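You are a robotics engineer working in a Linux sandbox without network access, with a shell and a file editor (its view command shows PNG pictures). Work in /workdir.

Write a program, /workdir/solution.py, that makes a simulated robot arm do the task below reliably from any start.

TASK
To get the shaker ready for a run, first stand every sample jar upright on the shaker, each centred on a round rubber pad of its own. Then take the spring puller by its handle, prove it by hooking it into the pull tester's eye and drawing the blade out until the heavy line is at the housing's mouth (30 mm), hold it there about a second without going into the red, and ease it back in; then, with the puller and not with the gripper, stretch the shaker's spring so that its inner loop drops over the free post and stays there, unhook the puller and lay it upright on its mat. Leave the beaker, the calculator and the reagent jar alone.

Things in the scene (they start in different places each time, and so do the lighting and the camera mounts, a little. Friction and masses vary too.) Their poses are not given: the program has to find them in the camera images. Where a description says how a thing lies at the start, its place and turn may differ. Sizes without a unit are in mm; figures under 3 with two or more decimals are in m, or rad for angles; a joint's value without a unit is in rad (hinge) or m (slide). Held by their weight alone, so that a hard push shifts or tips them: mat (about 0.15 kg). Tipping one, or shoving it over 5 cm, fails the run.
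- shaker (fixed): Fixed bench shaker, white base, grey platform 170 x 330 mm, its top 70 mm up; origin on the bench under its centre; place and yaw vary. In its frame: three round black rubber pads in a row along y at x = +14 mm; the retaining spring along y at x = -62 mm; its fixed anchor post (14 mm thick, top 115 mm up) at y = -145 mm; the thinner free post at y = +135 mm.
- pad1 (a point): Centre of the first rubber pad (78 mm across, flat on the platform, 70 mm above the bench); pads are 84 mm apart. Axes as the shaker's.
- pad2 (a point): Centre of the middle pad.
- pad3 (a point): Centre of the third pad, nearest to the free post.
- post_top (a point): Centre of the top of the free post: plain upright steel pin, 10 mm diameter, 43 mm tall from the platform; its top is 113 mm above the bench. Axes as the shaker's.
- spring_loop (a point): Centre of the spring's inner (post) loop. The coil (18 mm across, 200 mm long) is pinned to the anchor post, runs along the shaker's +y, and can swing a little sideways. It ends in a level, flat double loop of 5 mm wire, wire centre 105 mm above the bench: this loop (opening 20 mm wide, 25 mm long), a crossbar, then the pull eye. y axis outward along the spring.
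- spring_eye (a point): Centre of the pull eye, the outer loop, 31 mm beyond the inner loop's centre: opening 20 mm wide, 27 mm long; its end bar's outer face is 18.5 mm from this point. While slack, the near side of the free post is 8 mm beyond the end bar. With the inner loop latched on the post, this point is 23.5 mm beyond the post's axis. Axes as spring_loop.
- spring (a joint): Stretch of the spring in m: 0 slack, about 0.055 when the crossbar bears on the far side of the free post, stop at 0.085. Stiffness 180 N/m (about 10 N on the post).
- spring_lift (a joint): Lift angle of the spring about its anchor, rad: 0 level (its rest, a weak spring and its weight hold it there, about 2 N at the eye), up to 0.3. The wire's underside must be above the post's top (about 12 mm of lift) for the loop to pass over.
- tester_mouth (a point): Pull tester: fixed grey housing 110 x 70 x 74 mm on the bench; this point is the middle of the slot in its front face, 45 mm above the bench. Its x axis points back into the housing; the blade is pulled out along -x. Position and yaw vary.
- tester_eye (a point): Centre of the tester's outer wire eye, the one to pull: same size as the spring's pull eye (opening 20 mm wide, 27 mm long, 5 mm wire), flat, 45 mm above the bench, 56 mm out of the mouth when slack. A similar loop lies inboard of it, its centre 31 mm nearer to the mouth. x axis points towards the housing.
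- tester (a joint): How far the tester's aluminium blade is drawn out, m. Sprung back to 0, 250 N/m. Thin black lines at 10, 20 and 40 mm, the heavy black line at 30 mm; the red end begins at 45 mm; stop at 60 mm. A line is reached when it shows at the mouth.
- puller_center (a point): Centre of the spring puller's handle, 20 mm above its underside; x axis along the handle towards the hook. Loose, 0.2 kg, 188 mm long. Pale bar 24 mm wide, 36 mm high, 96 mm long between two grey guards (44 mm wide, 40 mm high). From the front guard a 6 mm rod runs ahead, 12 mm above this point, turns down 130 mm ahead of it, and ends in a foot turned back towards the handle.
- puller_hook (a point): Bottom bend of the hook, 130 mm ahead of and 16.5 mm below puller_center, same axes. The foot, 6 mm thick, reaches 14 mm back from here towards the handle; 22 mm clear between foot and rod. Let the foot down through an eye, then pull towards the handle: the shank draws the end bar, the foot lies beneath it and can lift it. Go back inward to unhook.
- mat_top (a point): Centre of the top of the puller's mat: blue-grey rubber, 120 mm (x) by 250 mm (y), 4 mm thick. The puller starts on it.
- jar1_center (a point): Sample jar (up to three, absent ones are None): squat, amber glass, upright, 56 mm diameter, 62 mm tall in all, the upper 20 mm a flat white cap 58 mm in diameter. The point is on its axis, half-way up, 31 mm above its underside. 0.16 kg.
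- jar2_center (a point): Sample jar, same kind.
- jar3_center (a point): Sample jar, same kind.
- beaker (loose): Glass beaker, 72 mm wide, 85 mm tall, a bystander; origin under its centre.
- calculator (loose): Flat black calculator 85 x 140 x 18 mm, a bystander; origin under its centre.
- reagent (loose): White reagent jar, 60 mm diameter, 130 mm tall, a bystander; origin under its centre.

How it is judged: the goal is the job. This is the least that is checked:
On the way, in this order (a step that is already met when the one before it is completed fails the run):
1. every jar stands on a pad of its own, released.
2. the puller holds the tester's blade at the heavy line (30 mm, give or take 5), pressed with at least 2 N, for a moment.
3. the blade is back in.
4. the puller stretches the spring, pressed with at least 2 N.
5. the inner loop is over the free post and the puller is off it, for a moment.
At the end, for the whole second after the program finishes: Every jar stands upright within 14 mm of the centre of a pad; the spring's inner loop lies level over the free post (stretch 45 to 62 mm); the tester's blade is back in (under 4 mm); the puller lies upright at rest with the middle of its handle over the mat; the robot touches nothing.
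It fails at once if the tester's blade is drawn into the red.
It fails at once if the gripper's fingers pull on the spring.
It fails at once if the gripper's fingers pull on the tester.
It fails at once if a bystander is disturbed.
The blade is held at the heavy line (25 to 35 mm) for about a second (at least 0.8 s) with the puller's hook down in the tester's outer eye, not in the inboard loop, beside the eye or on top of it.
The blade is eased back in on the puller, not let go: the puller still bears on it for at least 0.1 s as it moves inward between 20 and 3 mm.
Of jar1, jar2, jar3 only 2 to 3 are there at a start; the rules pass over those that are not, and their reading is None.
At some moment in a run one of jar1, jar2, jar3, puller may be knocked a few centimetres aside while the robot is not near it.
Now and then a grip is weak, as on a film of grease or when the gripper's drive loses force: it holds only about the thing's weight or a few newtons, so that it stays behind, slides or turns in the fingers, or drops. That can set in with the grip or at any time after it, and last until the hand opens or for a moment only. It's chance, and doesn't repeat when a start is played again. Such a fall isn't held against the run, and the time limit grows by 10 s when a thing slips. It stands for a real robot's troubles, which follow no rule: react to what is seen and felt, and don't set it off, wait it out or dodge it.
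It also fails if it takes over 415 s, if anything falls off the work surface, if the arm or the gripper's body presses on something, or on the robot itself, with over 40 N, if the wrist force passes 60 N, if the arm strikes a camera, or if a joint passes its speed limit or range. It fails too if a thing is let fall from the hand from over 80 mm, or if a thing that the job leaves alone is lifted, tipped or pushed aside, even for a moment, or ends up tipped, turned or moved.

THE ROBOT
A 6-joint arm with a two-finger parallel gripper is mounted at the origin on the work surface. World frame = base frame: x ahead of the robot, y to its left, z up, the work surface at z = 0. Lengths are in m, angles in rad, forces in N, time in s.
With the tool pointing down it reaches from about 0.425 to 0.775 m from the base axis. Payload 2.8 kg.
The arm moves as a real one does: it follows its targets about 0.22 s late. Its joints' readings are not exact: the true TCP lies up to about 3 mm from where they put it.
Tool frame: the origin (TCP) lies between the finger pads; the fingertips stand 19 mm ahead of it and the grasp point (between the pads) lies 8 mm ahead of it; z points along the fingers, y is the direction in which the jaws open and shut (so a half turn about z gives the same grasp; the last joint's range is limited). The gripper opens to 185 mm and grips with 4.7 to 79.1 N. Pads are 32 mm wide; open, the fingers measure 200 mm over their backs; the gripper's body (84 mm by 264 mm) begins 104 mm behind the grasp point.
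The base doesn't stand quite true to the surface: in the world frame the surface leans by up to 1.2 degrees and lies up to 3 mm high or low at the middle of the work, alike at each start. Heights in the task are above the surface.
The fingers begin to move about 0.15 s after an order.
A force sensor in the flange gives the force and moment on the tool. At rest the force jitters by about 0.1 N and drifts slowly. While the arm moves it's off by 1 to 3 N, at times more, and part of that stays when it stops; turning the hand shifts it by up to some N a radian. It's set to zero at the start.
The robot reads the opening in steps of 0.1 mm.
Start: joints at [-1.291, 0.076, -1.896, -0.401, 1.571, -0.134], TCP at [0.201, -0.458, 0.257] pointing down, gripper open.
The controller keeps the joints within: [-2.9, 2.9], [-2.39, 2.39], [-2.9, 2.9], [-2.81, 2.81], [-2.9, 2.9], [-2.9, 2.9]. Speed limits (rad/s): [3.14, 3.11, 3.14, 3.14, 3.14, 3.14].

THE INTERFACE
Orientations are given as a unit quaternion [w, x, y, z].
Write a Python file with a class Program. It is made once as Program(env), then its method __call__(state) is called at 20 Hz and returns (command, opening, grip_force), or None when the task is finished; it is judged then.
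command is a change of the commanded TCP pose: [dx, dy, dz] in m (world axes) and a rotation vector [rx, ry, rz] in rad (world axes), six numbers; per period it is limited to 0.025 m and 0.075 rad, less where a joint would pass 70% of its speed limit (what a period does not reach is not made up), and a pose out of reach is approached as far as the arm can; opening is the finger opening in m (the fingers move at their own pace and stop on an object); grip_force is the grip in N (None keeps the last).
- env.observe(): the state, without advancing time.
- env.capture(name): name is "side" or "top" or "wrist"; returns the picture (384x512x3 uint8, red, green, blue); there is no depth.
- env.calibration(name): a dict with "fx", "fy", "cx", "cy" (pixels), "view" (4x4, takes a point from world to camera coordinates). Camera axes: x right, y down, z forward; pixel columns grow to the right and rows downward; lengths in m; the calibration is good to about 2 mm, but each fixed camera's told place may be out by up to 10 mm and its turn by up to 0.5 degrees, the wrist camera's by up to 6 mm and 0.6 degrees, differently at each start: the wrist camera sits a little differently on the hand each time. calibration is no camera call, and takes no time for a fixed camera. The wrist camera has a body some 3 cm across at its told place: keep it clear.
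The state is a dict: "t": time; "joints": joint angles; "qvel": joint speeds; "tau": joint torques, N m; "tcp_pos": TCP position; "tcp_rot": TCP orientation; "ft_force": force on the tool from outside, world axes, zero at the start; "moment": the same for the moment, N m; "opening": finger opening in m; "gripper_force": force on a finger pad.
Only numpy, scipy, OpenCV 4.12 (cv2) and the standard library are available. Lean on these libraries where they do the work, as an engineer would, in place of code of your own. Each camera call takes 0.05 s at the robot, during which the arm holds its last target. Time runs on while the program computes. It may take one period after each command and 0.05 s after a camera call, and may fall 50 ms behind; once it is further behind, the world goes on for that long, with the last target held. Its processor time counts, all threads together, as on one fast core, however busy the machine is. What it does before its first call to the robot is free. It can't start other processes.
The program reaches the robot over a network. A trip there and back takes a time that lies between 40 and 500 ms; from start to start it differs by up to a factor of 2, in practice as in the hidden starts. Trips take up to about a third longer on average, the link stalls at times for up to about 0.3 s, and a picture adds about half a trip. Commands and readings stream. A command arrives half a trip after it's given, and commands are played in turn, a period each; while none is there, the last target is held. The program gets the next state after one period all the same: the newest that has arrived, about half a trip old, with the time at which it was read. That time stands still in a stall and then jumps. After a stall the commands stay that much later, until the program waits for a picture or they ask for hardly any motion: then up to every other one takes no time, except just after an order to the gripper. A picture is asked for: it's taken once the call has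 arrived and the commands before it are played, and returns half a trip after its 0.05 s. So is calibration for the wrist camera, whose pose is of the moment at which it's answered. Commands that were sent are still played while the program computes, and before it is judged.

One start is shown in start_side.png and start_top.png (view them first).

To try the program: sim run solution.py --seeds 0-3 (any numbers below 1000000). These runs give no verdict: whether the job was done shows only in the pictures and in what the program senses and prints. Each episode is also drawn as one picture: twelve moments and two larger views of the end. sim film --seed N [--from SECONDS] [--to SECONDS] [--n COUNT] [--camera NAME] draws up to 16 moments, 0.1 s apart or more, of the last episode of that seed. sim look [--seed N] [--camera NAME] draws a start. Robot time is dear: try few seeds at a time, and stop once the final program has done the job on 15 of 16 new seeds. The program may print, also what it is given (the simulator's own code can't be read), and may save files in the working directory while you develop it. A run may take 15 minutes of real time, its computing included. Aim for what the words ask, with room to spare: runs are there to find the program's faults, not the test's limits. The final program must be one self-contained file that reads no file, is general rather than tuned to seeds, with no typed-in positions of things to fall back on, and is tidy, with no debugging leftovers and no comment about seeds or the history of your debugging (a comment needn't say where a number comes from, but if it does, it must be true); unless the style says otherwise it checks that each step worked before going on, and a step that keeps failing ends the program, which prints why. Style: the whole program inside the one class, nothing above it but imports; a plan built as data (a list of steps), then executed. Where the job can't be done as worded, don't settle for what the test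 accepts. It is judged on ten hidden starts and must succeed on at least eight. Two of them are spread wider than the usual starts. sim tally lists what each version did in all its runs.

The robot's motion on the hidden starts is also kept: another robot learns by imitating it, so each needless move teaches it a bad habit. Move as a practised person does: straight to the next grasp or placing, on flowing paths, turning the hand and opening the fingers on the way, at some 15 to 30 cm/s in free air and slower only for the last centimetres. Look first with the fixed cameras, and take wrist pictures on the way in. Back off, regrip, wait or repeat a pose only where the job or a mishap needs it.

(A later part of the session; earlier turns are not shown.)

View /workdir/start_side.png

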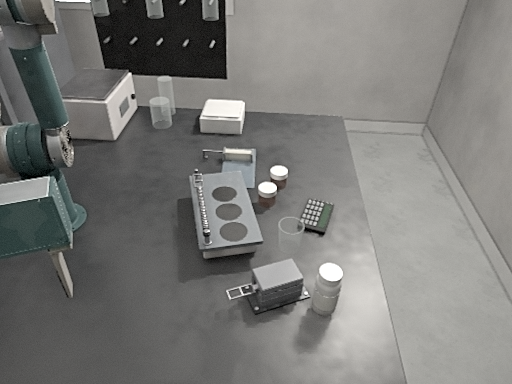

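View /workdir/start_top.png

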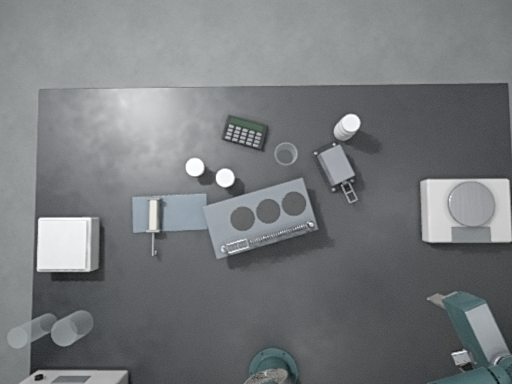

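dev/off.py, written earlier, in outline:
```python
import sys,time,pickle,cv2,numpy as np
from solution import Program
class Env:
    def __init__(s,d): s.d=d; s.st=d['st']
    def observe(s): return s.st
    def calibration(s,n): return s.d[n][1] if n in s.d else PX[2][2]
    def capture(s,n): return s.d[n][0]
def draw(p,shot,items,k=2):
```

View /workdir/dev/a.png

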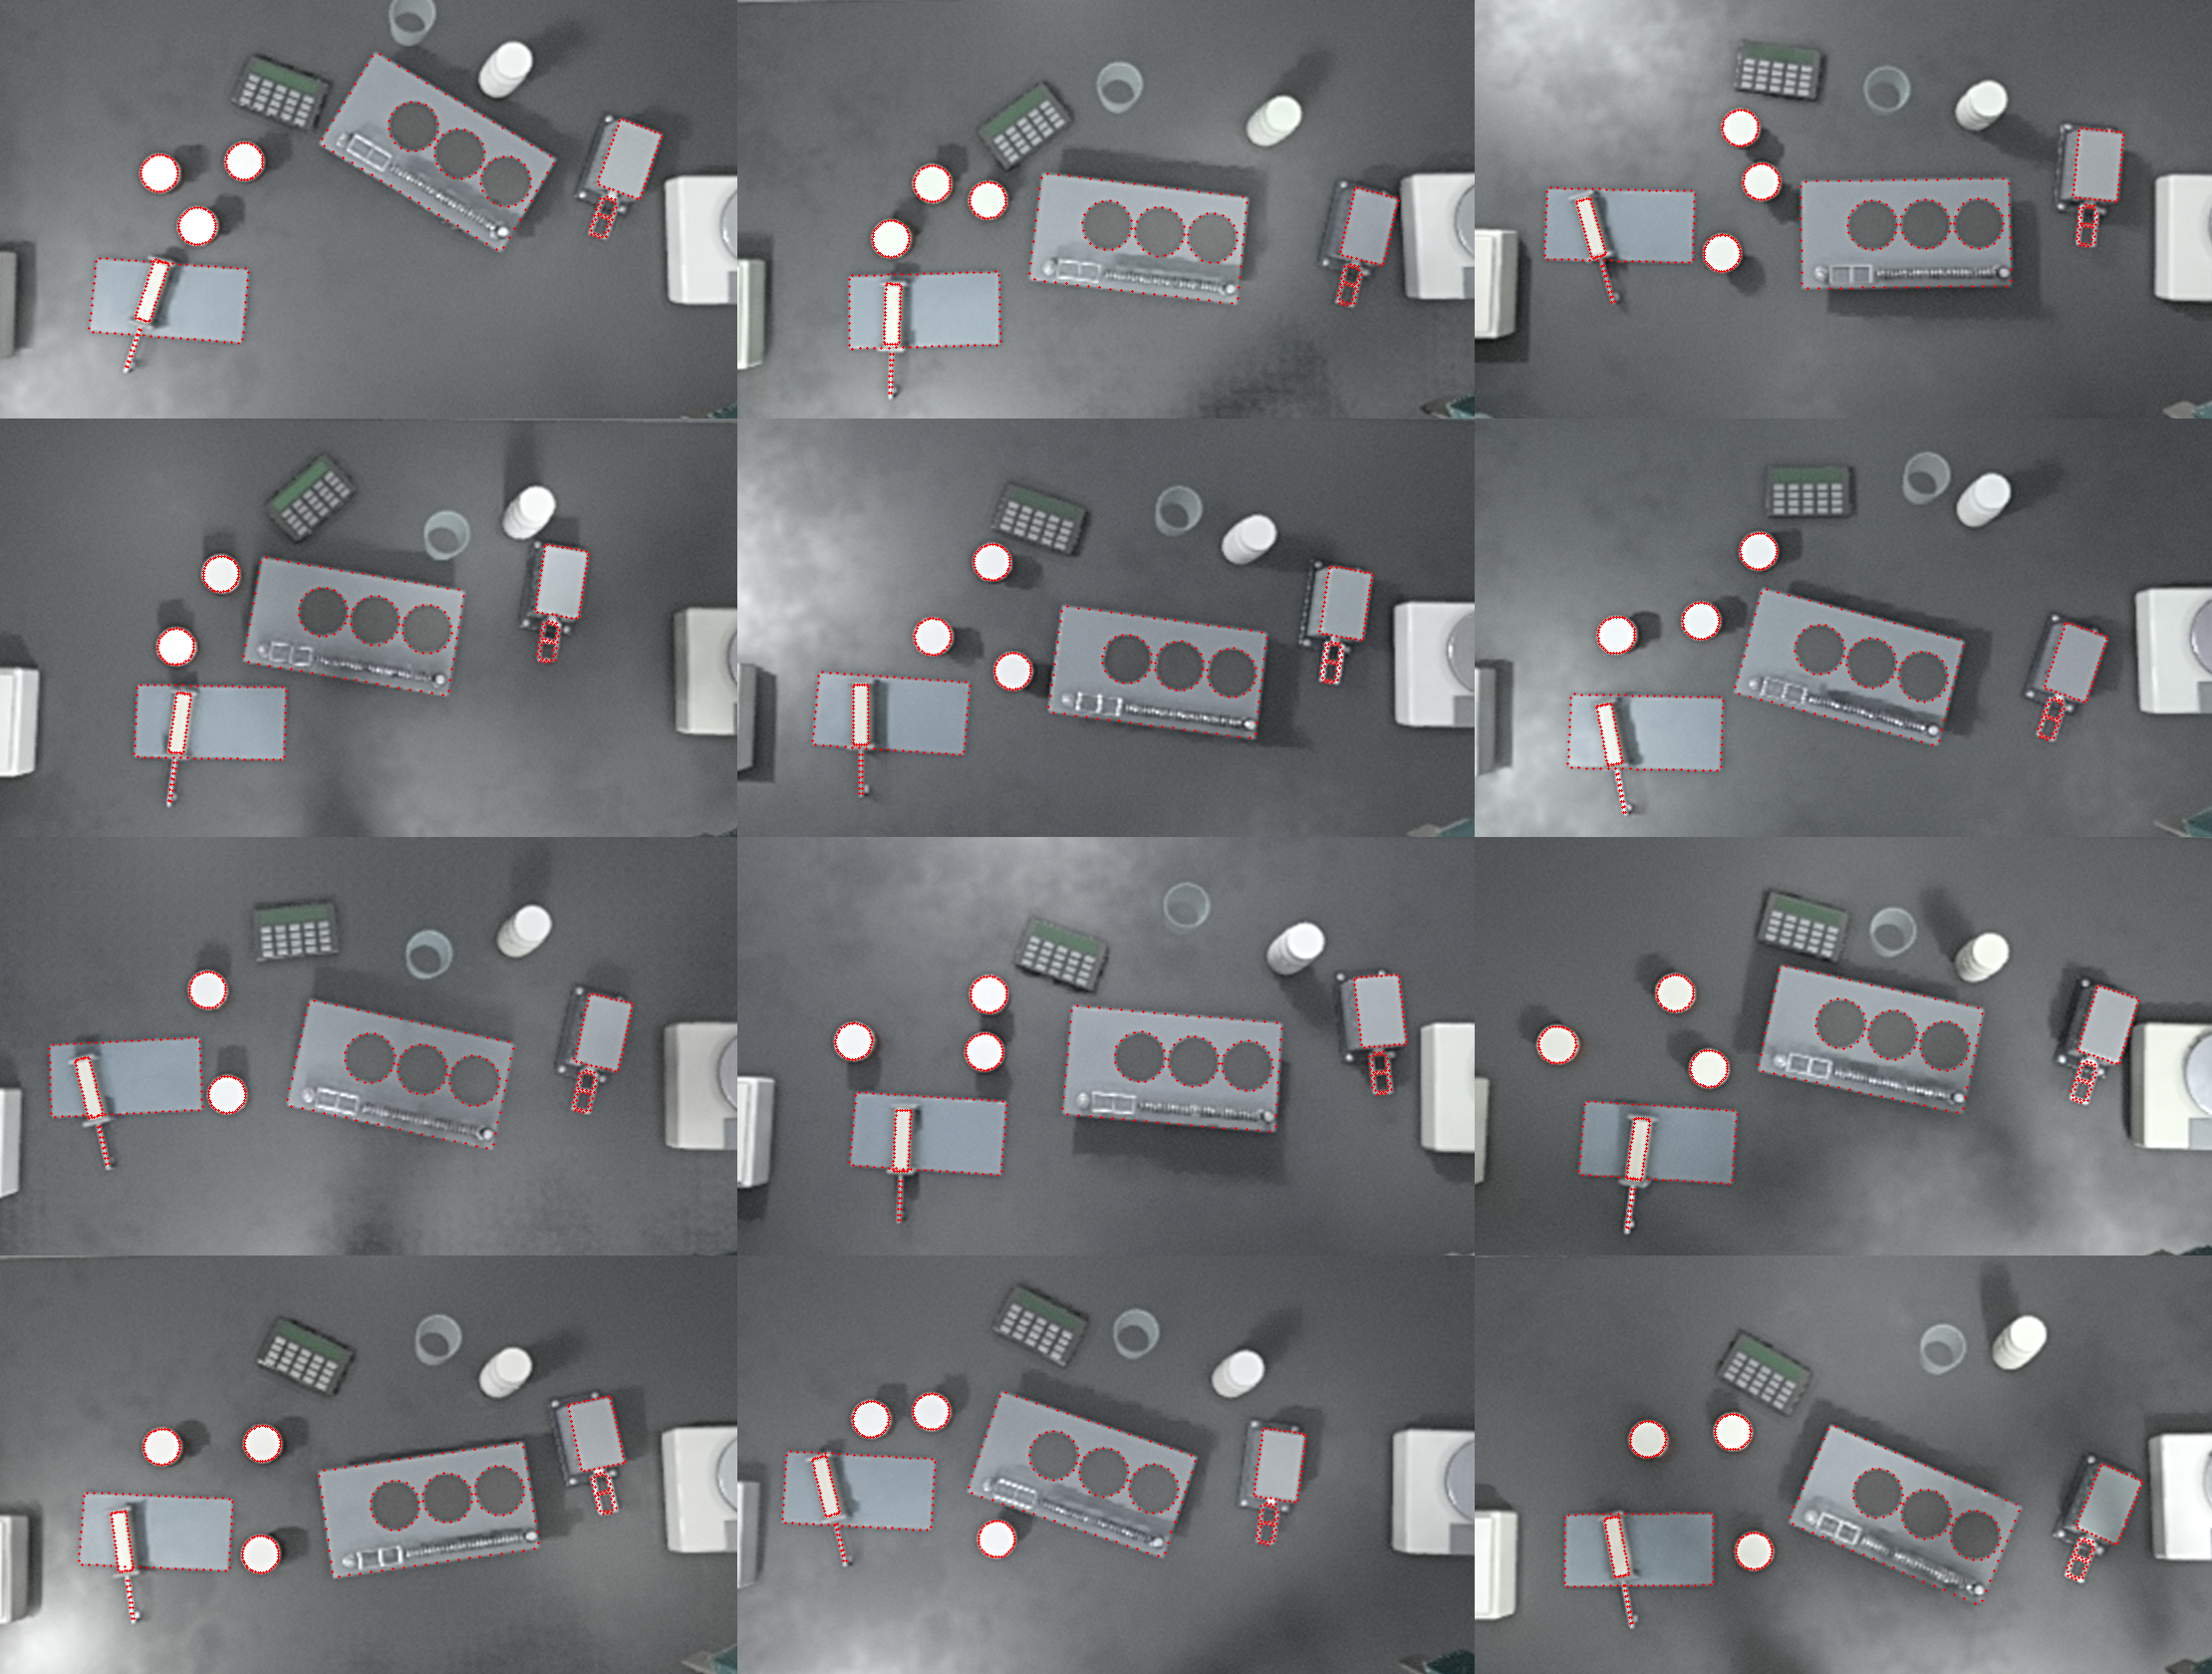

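```bash
cd /workdir; cat > dev/off2.py <<'E'
from off import *
d={'st':PX[0][3],**{PX[i][0]:(PX[i][1],PX[i][2]) for i in range(3)}}
e=Env(d); p=Program(e); p.wait=lambda t:iter(()); p.survey()
def look(i):
    e.d['wrist']=PX[i][1:3]; e.st=PX[i][3]; p.target=np.r_[PX[i][4],PX[i][5],0,0]
    try: next(p.look())
    except StopIteration as s: return s.value
out=[]; rec=[]
def do(sh,k,m,reach,turn,re=False):
    t=time.process_time(); ok=(p.relocate if re else p.locate)(sh,k,m,reach,turn); t=time.process_time()-t
    ed,n,f,v=p.find_edges(sh,k,m,p.mean,2); r=np.sum((p.project(sh,k,p.models[m][0])-ed)*n,1)
    print(k,ok,round(t,3),f.sum(),v.sum(),'mean %.2f sd %.2f'%(r[f].mean(),r[f].std()),p.mean[p.index[k]],'| w',p.mean[p.index['wrist']],'b',p.mean[p.index['bench']],'a',p.mean[p.index['arm']][:3])
    if m in('shaker','handle','eye'): print(np.where(f,r,np.nan).round(1))
    return (k,m)
s=look(6); out.append(draw(p,s,[do(s,j,'jar',.025,0,1) for j in p.jars]))
s=look(4); out.append(draw(p,s,[do(s,'shaker','shaker',.02,.03)]))
s=look(5); out.append(draw(p,s,[do(s,'shaker','shaker',.02,.03),do(s,'spring','spring',.008,0)]))
s=look(3); out.append(draw(p,s,[do(s,'tester','eye',.012,.05,1)]))
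s=look(7); out.append(draw(p,s,[do(s,'mat','mat',.012,.05,1),do(s,'puller','handle',.06,.5,1)]))
s=look(8); [do(s,'mat','mat',.012,.05),do(s,'puller','handle',.01,.1)]
s=look(10); [do(s,'mat','mat',.012,.05),do(s,'puller','handle',.01,.1)]
H=np.linalg.inv(p.true_hand(s['hand'],p.mean))@p.bench(p.mean)@p.pose('puller'); print(H)
p.declare('held',[H[0,3],H[2,3],0,0,0],[.001,.001,.01,.001,.01])
for i in (11,14,17):
  s=look(i); it=[do(s,'held','handle',.01,.1,1)]
p.blank_held_puller(s); it+=[do(s,'shaker','shaker',.01,.0),do(s,'spring','spring',.008,0)]
out.append(draw(p,s,it))
print(np.sqrt(np.diag(p.cov))[12:27])
cv2.imwrite('/workdir/dev/a.png',np.vstack([np.hstack(out[i:i+2]) for i in range(0,6,2)])[:,:,::-1])
E
cd dev; OMP_NUM_THREADS=1 python3 off2.py
```

View /workdir/dev/a.png

```text
jar 1 True 0.012 23 23 mean -0.05 sd 0.22 [ 0.5387  0.2657 -0.    ] | w [ 0.     -0.0003  0.0016  0.0005  0.0002  0.    ] b [-0.0013  0.0157  0.0023] a [0.     0.     0.0003]
jar 2 True 0.007 36 36 mean -0.09 sd 0.23 [0.6222 0.3281 0.    ] | w [ 0.     -0.0004  0.0028  0.0003  0.0015  0.0003] b [-0.0018  0.0137  0.003 ] a [ 0.     -0.      0.0005]
jar 3 True 0.007 39 40 mean 0.05 sd 0.57 [ 0.6425  0.1935 -0.    ] | w [ 0.     -0.0003  0.0027  0.0005  0.0018  0.0004] b [-0.0017  0.0135  0.0026] a [0.0001 0.     0.0005]
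shaker True 0.018 107 108 mean 0.06 sd 0.36 [ 0.6571 -0.1095  5.7407] | w [ 0.0002  0.0015  0.0015 -0.0016 -0.0008 -0.0037] b [-0.0012  0.0091  0.0004] a [ 0.0003 -0.0001 -0.0006]
[ nan  nan  0.1  0.4  1.   0.5  0.2  0.4  0.1  0.4 -0.1 -0.4 -0.2 -0.1 -0.3  0.1 -0.  -0.2  0.  -0.  -0.3 -0.  -0.  -0.3  0.  -0.  -0.4 -0.4 -0.2  0.1  0.3
  0.3  0.4  0.5  0.5  0.6  0.3  0.1  0.1 -1.5  nan  nan  nan  nan  nan  nan  0.8  nan  0.5  0.4  0.2  0.3  0.3  0.3  0.   0.2  nan  nan -0.2 -0.1 -0.1  0.1
  0.1  0.4  0.6  1.1  0.7  0.5  0.6  0.4  0.5  0.4  0.2  0.1  0.1 -0.  -0.1 -0.4  0.   0.1  0.1  0.  -0.  -0.1  0.4  0.3  0.6  0.3  0.3  0.2  0.1 -0.1 -0.2
  0.1 -0.5 -0.2 -0.2 -0.  -0.  -0.1 -0.2 -0.2 -0.6 -0.5 -0.6 -0.6 -0.5 -0.3  0.3 -0.3 -0.2 -0.  -0.  -0.1 -0.1 -0.1 -0.1 -0.1]
shaker True 0.021 67 67 mean 0.03 sd 0.21 [ 0.6585 -0.109   5.7405] | w [ 0.001   0.0021  0.0017 -0.0026  0.0001 -0.0038] b [-0.0012  0.0095 -0.0004] a [ 0.0002 -0.0002 -0.0007]
[ nan  nan  nan  nan  nan  nan  nan  nan  nan  nan  nan  nan  nan  nan  nan -0.5 -0.3 -0.1 -0.3 -0.4 -0.1 -0.1  0.3 -0.   0.3  0.1  nan  nan  nan  nan  nan
  nan  nan  nan  nan  nan  nan  nan  nan  nan  0.2  0.3  0.3  0.1  0.3  0.1  0.3  0.1  0.   0.1  0.   0.1  0.1  0.1  nan  nan  nan  nan  nan  nan  nan  0.2
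  0.  -0.3  0.   0.1  nan  nan  nan  nan  nan  nan  nan  nan  nan  nan  nan  nan -0.1 -0.  -0.2 -0.1 -0.   0.3  0.1  0.3  0.5  0.4 -0.1  0.   0.  -0.  -0.
  0.2 -0.  -0.1 -0.  -0.  -0.5 -0.2 -0.3  nan  nan  nan -0.3 -0.   0.2  0.1  0.3  0.3  0.2  0.2  0.1  0.3  0.1 -0.1 -0.1 -0.2]
spring True 0.013 84 84 mean -0.92 sd 0.35 [-0.0004 -0.0004  0.    ] | w [ 0.0011  0.0019  0.0018 -0.0031 -0.0003 -0.004 ] b [-0.0013  0.0094 -0.0013] a [ 0.0002 -0.0002 -0.0005]
tester True 0.012 80 84 mean -0.62 sd 0.27 [ 0.5413 -0.3694  5.9204] | w [ 0.0011  0.0019  0.0018 -0.0031 -0.0003 -0.004 ] b [-0.0013  0.0095 -0.0014] a [ 0.0001 -0.0001 -0.0003]
[-0.5 -0.5 -0.5 -0.4 -0.4 -0.4 -0.4 -0.5 -0.5 -0.5 -0.5 -0.4 -0.9 -0.9 -0.7 -0.9 -0.9 -1.5 -0.9 -0.8 -0.9 -0.9 -0.9 -0.9 -1.  -0.9 -0.9 -0.7 -0.6 -0.6 -0.8
 -0.5 -0.7 -1.  -0.9 -0.9 -1.  -0.6 -0.2 -0.1 -0.4 -0.4 -0.6 -0.9 -1.  -1.  -0.3 -0.4 -0.5 -0.6 -0.6 -0.6 -0.6 -0.7 -0.4 -0.4 -0.3 -0.4 -0.5 -0.6 -0.6 -0.6
 -0.6 -0.5 -0.5 -0.5 -0.5 -0.5 -0.6 -0.6 -0.7 -0.7 -0.9  nan  nan  nan  nan -0.8 -0.4 -0.4 -0.4 -0.3  0.5 -0.3]
mat True 0.014 54 56 mean -0.10 sd 0.39 [0.4256 0.323  3.067 ] | w [ 0.0015  0.002   0.0017 -0.0028 -0.0015 -0.0043] b [-0.0012  0.0092  0.0009] a [ 0.      0.     -0.0003]
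puller True 0.166 44 44 mean 0.04 sd 0.21 [0.4404 0.3429 2.8417] | w [ 0.0015  0.002   0.0016 -0.0029 -0.0013 -0.0043] b [-0.0012  0.0094  0.0006] a [ 0.      0.     -0.0004]
[-0.1  0.   0.1  0.1 -0.3 -0.1 -0.  -0.1 -0.  -0.   0.1  0.1  0.2 -0.1 -0.1  0.1  0.   0.1  0.1  0.1  0.2  0.2  0.   0.   0.3  0.  -0.   0.1  0.5  0.  -0.1
 -0.1  0.4 -0.2 -0.1 -0.1  0.2 -0.5 -0.4  0.2  0.3  0.5  0.6 -0.1]
mat True 0.015 46 48 mean -0.25 sd 0.41 [0.4256 0.323  3.0664] | w [ 0.0017  0.0022  0.0018 -0.0024 -0.0021 -0.0043] b [-0.0013  0.0086  0.0013] a [ 0.  0. -0.]
puller True 0.012 36 36 mean -0.15 sd 0.20 [0.4403 0.3428 2.8405] | w [ 0.0018  0.0021  0.0017 -0.0026 -0.0023 -0.0044] b [-0.0013  0.0085  0.0013] a [ 0.  0. -0.]
[ nan -0.2 -0.2 -0.2 -0.1 -0.1 -0.3 -0.4 -0.4 -0.3 -0.2 -0.  -0.   0.1  0.1 -0.5  0.   0.   0.1  0.   0.1  0.  -0.2 -0.  -0.3 -0.  -0.5 -0.2 -0.1 -0.5 -0.4
 -0.1 -0.4 -0.2 -0.   0.3 -0.2  nan  nan  nan  nan  nan  nan  nan]
mat True 0.016 36 36 mean 0.32 sd 0.82 [0.4258 0.3232 3.0656] | w [ 0.0023  0.0031  0.002   0.0003 -0.0037 -0.0047] b [-0.0011  0.0094  0.001 ] a [-0.0003 -0.0002 -0.0005]
puller False 0.011 9 21 mean -0.65 sd 0.34 [0.4402 0.343  2.8406] | w [ 0.0023  0.0031  0.002   0.0003 -0.0037 -0.0047] b [-0.0011  0.0094  0.001 ] a [-0.0003 -0.0002 -0.0005]
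[ nan  nan  nan  nan  nan  0.2 -0.5 -0.9 -0.9  nan  nan  nan  nan  nan  nan  nan -0.6 -0.9 -1.  -0.6 -0.7  nan  nan  nan  nan  nan  nan  nan  nan  nan  nan
  nan  nan  nan  nan  nan  nan  nan  nan  nan  nan  nan  nan  nan]
[[ 0.9999 -0.0132 -0.0028  0.0039]
 [ 0.0132  0.9999  0.0076  0.0029]
 [ 0.0027 -0.0077  1.     -0.0341]
 [ 0.      0.      0.      1.    ]]
held True 0.009 18 18 mean -0.00 sd 0.32 [ 0.0027 -0.0397  0.0033 -0.0008  0.0024] | w [ 0.0028  0.003   0.0022  0.0002 -0.0043 -0.0054] b [-0.001   0.0094  0.001 ] a [-0.0003 -0.0001 -0.0005]
[ nan  nan  nan  nan  nan  nan  nan  nan  nan  nan  nan  0.   0.   0.  -0.  -0.1  0.4  0.4  0.1  0.1  0.  -0.1  0.4 -0.5  0.1  0.2 -1.   nan  nan  nan  nan
  nan -0.2  0.1  nan  nan  nan  nan  nan  nan  nan  nan  nan  nan]
held True 0.009 16 18 mean 0.17 sd 0.52 [ 0.0102 -0.0341 -0.0124 -0.0007  0.0026] | w [ 0.0026  0.003   0.0022  0.0002 -0.0038 -0.0061] b [-0.001   0.0094  0.001 ] a [-0.     -0.     -0.0001]
[ nan  nan  nan  nan  nan  nan  nan  nan  nan  nan -0.2 -0.3 -0.3 -0.4 -0.5  nan  0.4  0.1  0.   0.5 -0.4  1.6  nan  0.3  0.5  0.6  0.2  0.5  nan  nan  nan
  nan  nan  nan  nan  nan  nan  nan  nan  nan  nan  nan  nan  nan]
held True 0.009 11 15 mean 0.04 sd 0.38 [ 0.0034 -0.0341 -0.0226 -0.0007  0.0028] | w [ 0.0026  0.003   0.0022  0.0002 -0.0038 -0.0061] b [-0.001   0.0094  0.001 ] a [-0. -0. -0.]
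[ nan  nan  nan  nan  nan  nan  nan  nan  nan  nan  nan  nan -0.2 -0.3  0.3  nan  0.7  0.4 -0.1 -0.5 -0.5  0.5  nan  nan -0.   0.1  nan  nan  nan  nan  nan
  nan  nan  nan  nan  nan  nan  nan  nan  nan  nan  nan  nan  nan]
shaker True 0.012 36 36 mean -0.13 sd 0.36 [ 0.6585 -0.1094  5.7391] | w [ 0.0026  0.003   0.0022  0.0004 -0.0038 -0.0064] b [-0.001   0.0093  0.0011] a [-0.0002  0.0003 -0.0001]
[ nan  nan  nan  nan  nan  nan  nan  nan  nan  nan  nan  nan  nan  nan  nan  nan  nan  nan  nan  nan  nan -0.2 -0.1 -0.   0.   0.   0.  -0.  -0.1 -0.5 -0.6
 -0.5 -0.4 -0.4 -0.3 -0.2  nan  nan  nan  0.5  nan  nan  0.4  0.4  0.2  0.1  0.5  nan  nan  nan  nan  nan  nan  nan  nan  nan  nan  nan  nan  nan  nan  nan
  nan  nan  nan  nan  nan  nan  nan  nan  nan  nan  nan  nan  nan  nan  nan  nan  nan  nan  nan  nan  nan  nan  nan  nan  nan  nan  nan  nan  nan  nan  nan
  nan  nan  nan  nan  nan -0.3 -0.6 -0.6 -0.9 -0.9 -0.6 -0.3 -0.3  0.2  0.1  0.1  0.2  0.3  nan  nan  nan  nan  nan -0.1 -0.2]
spring True 0.014 45 48 mean -0.78 sd 0.51 [-0.0004 -0.0004  0.    ] | w [ 0.0026  0.0031  0.0022  0.0004 -0.0039 -0.0062] b [-0.001   0.0093  0.001 ] a [-0.0001  0.0002 -0.0002]
[0.0009 0.0011 0.0016 0.0026 0.0023 0.0035 0.0016 0.0021 0.0032 0.001  0.001  0.001  0.0016 0.0016 0.0015]
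```

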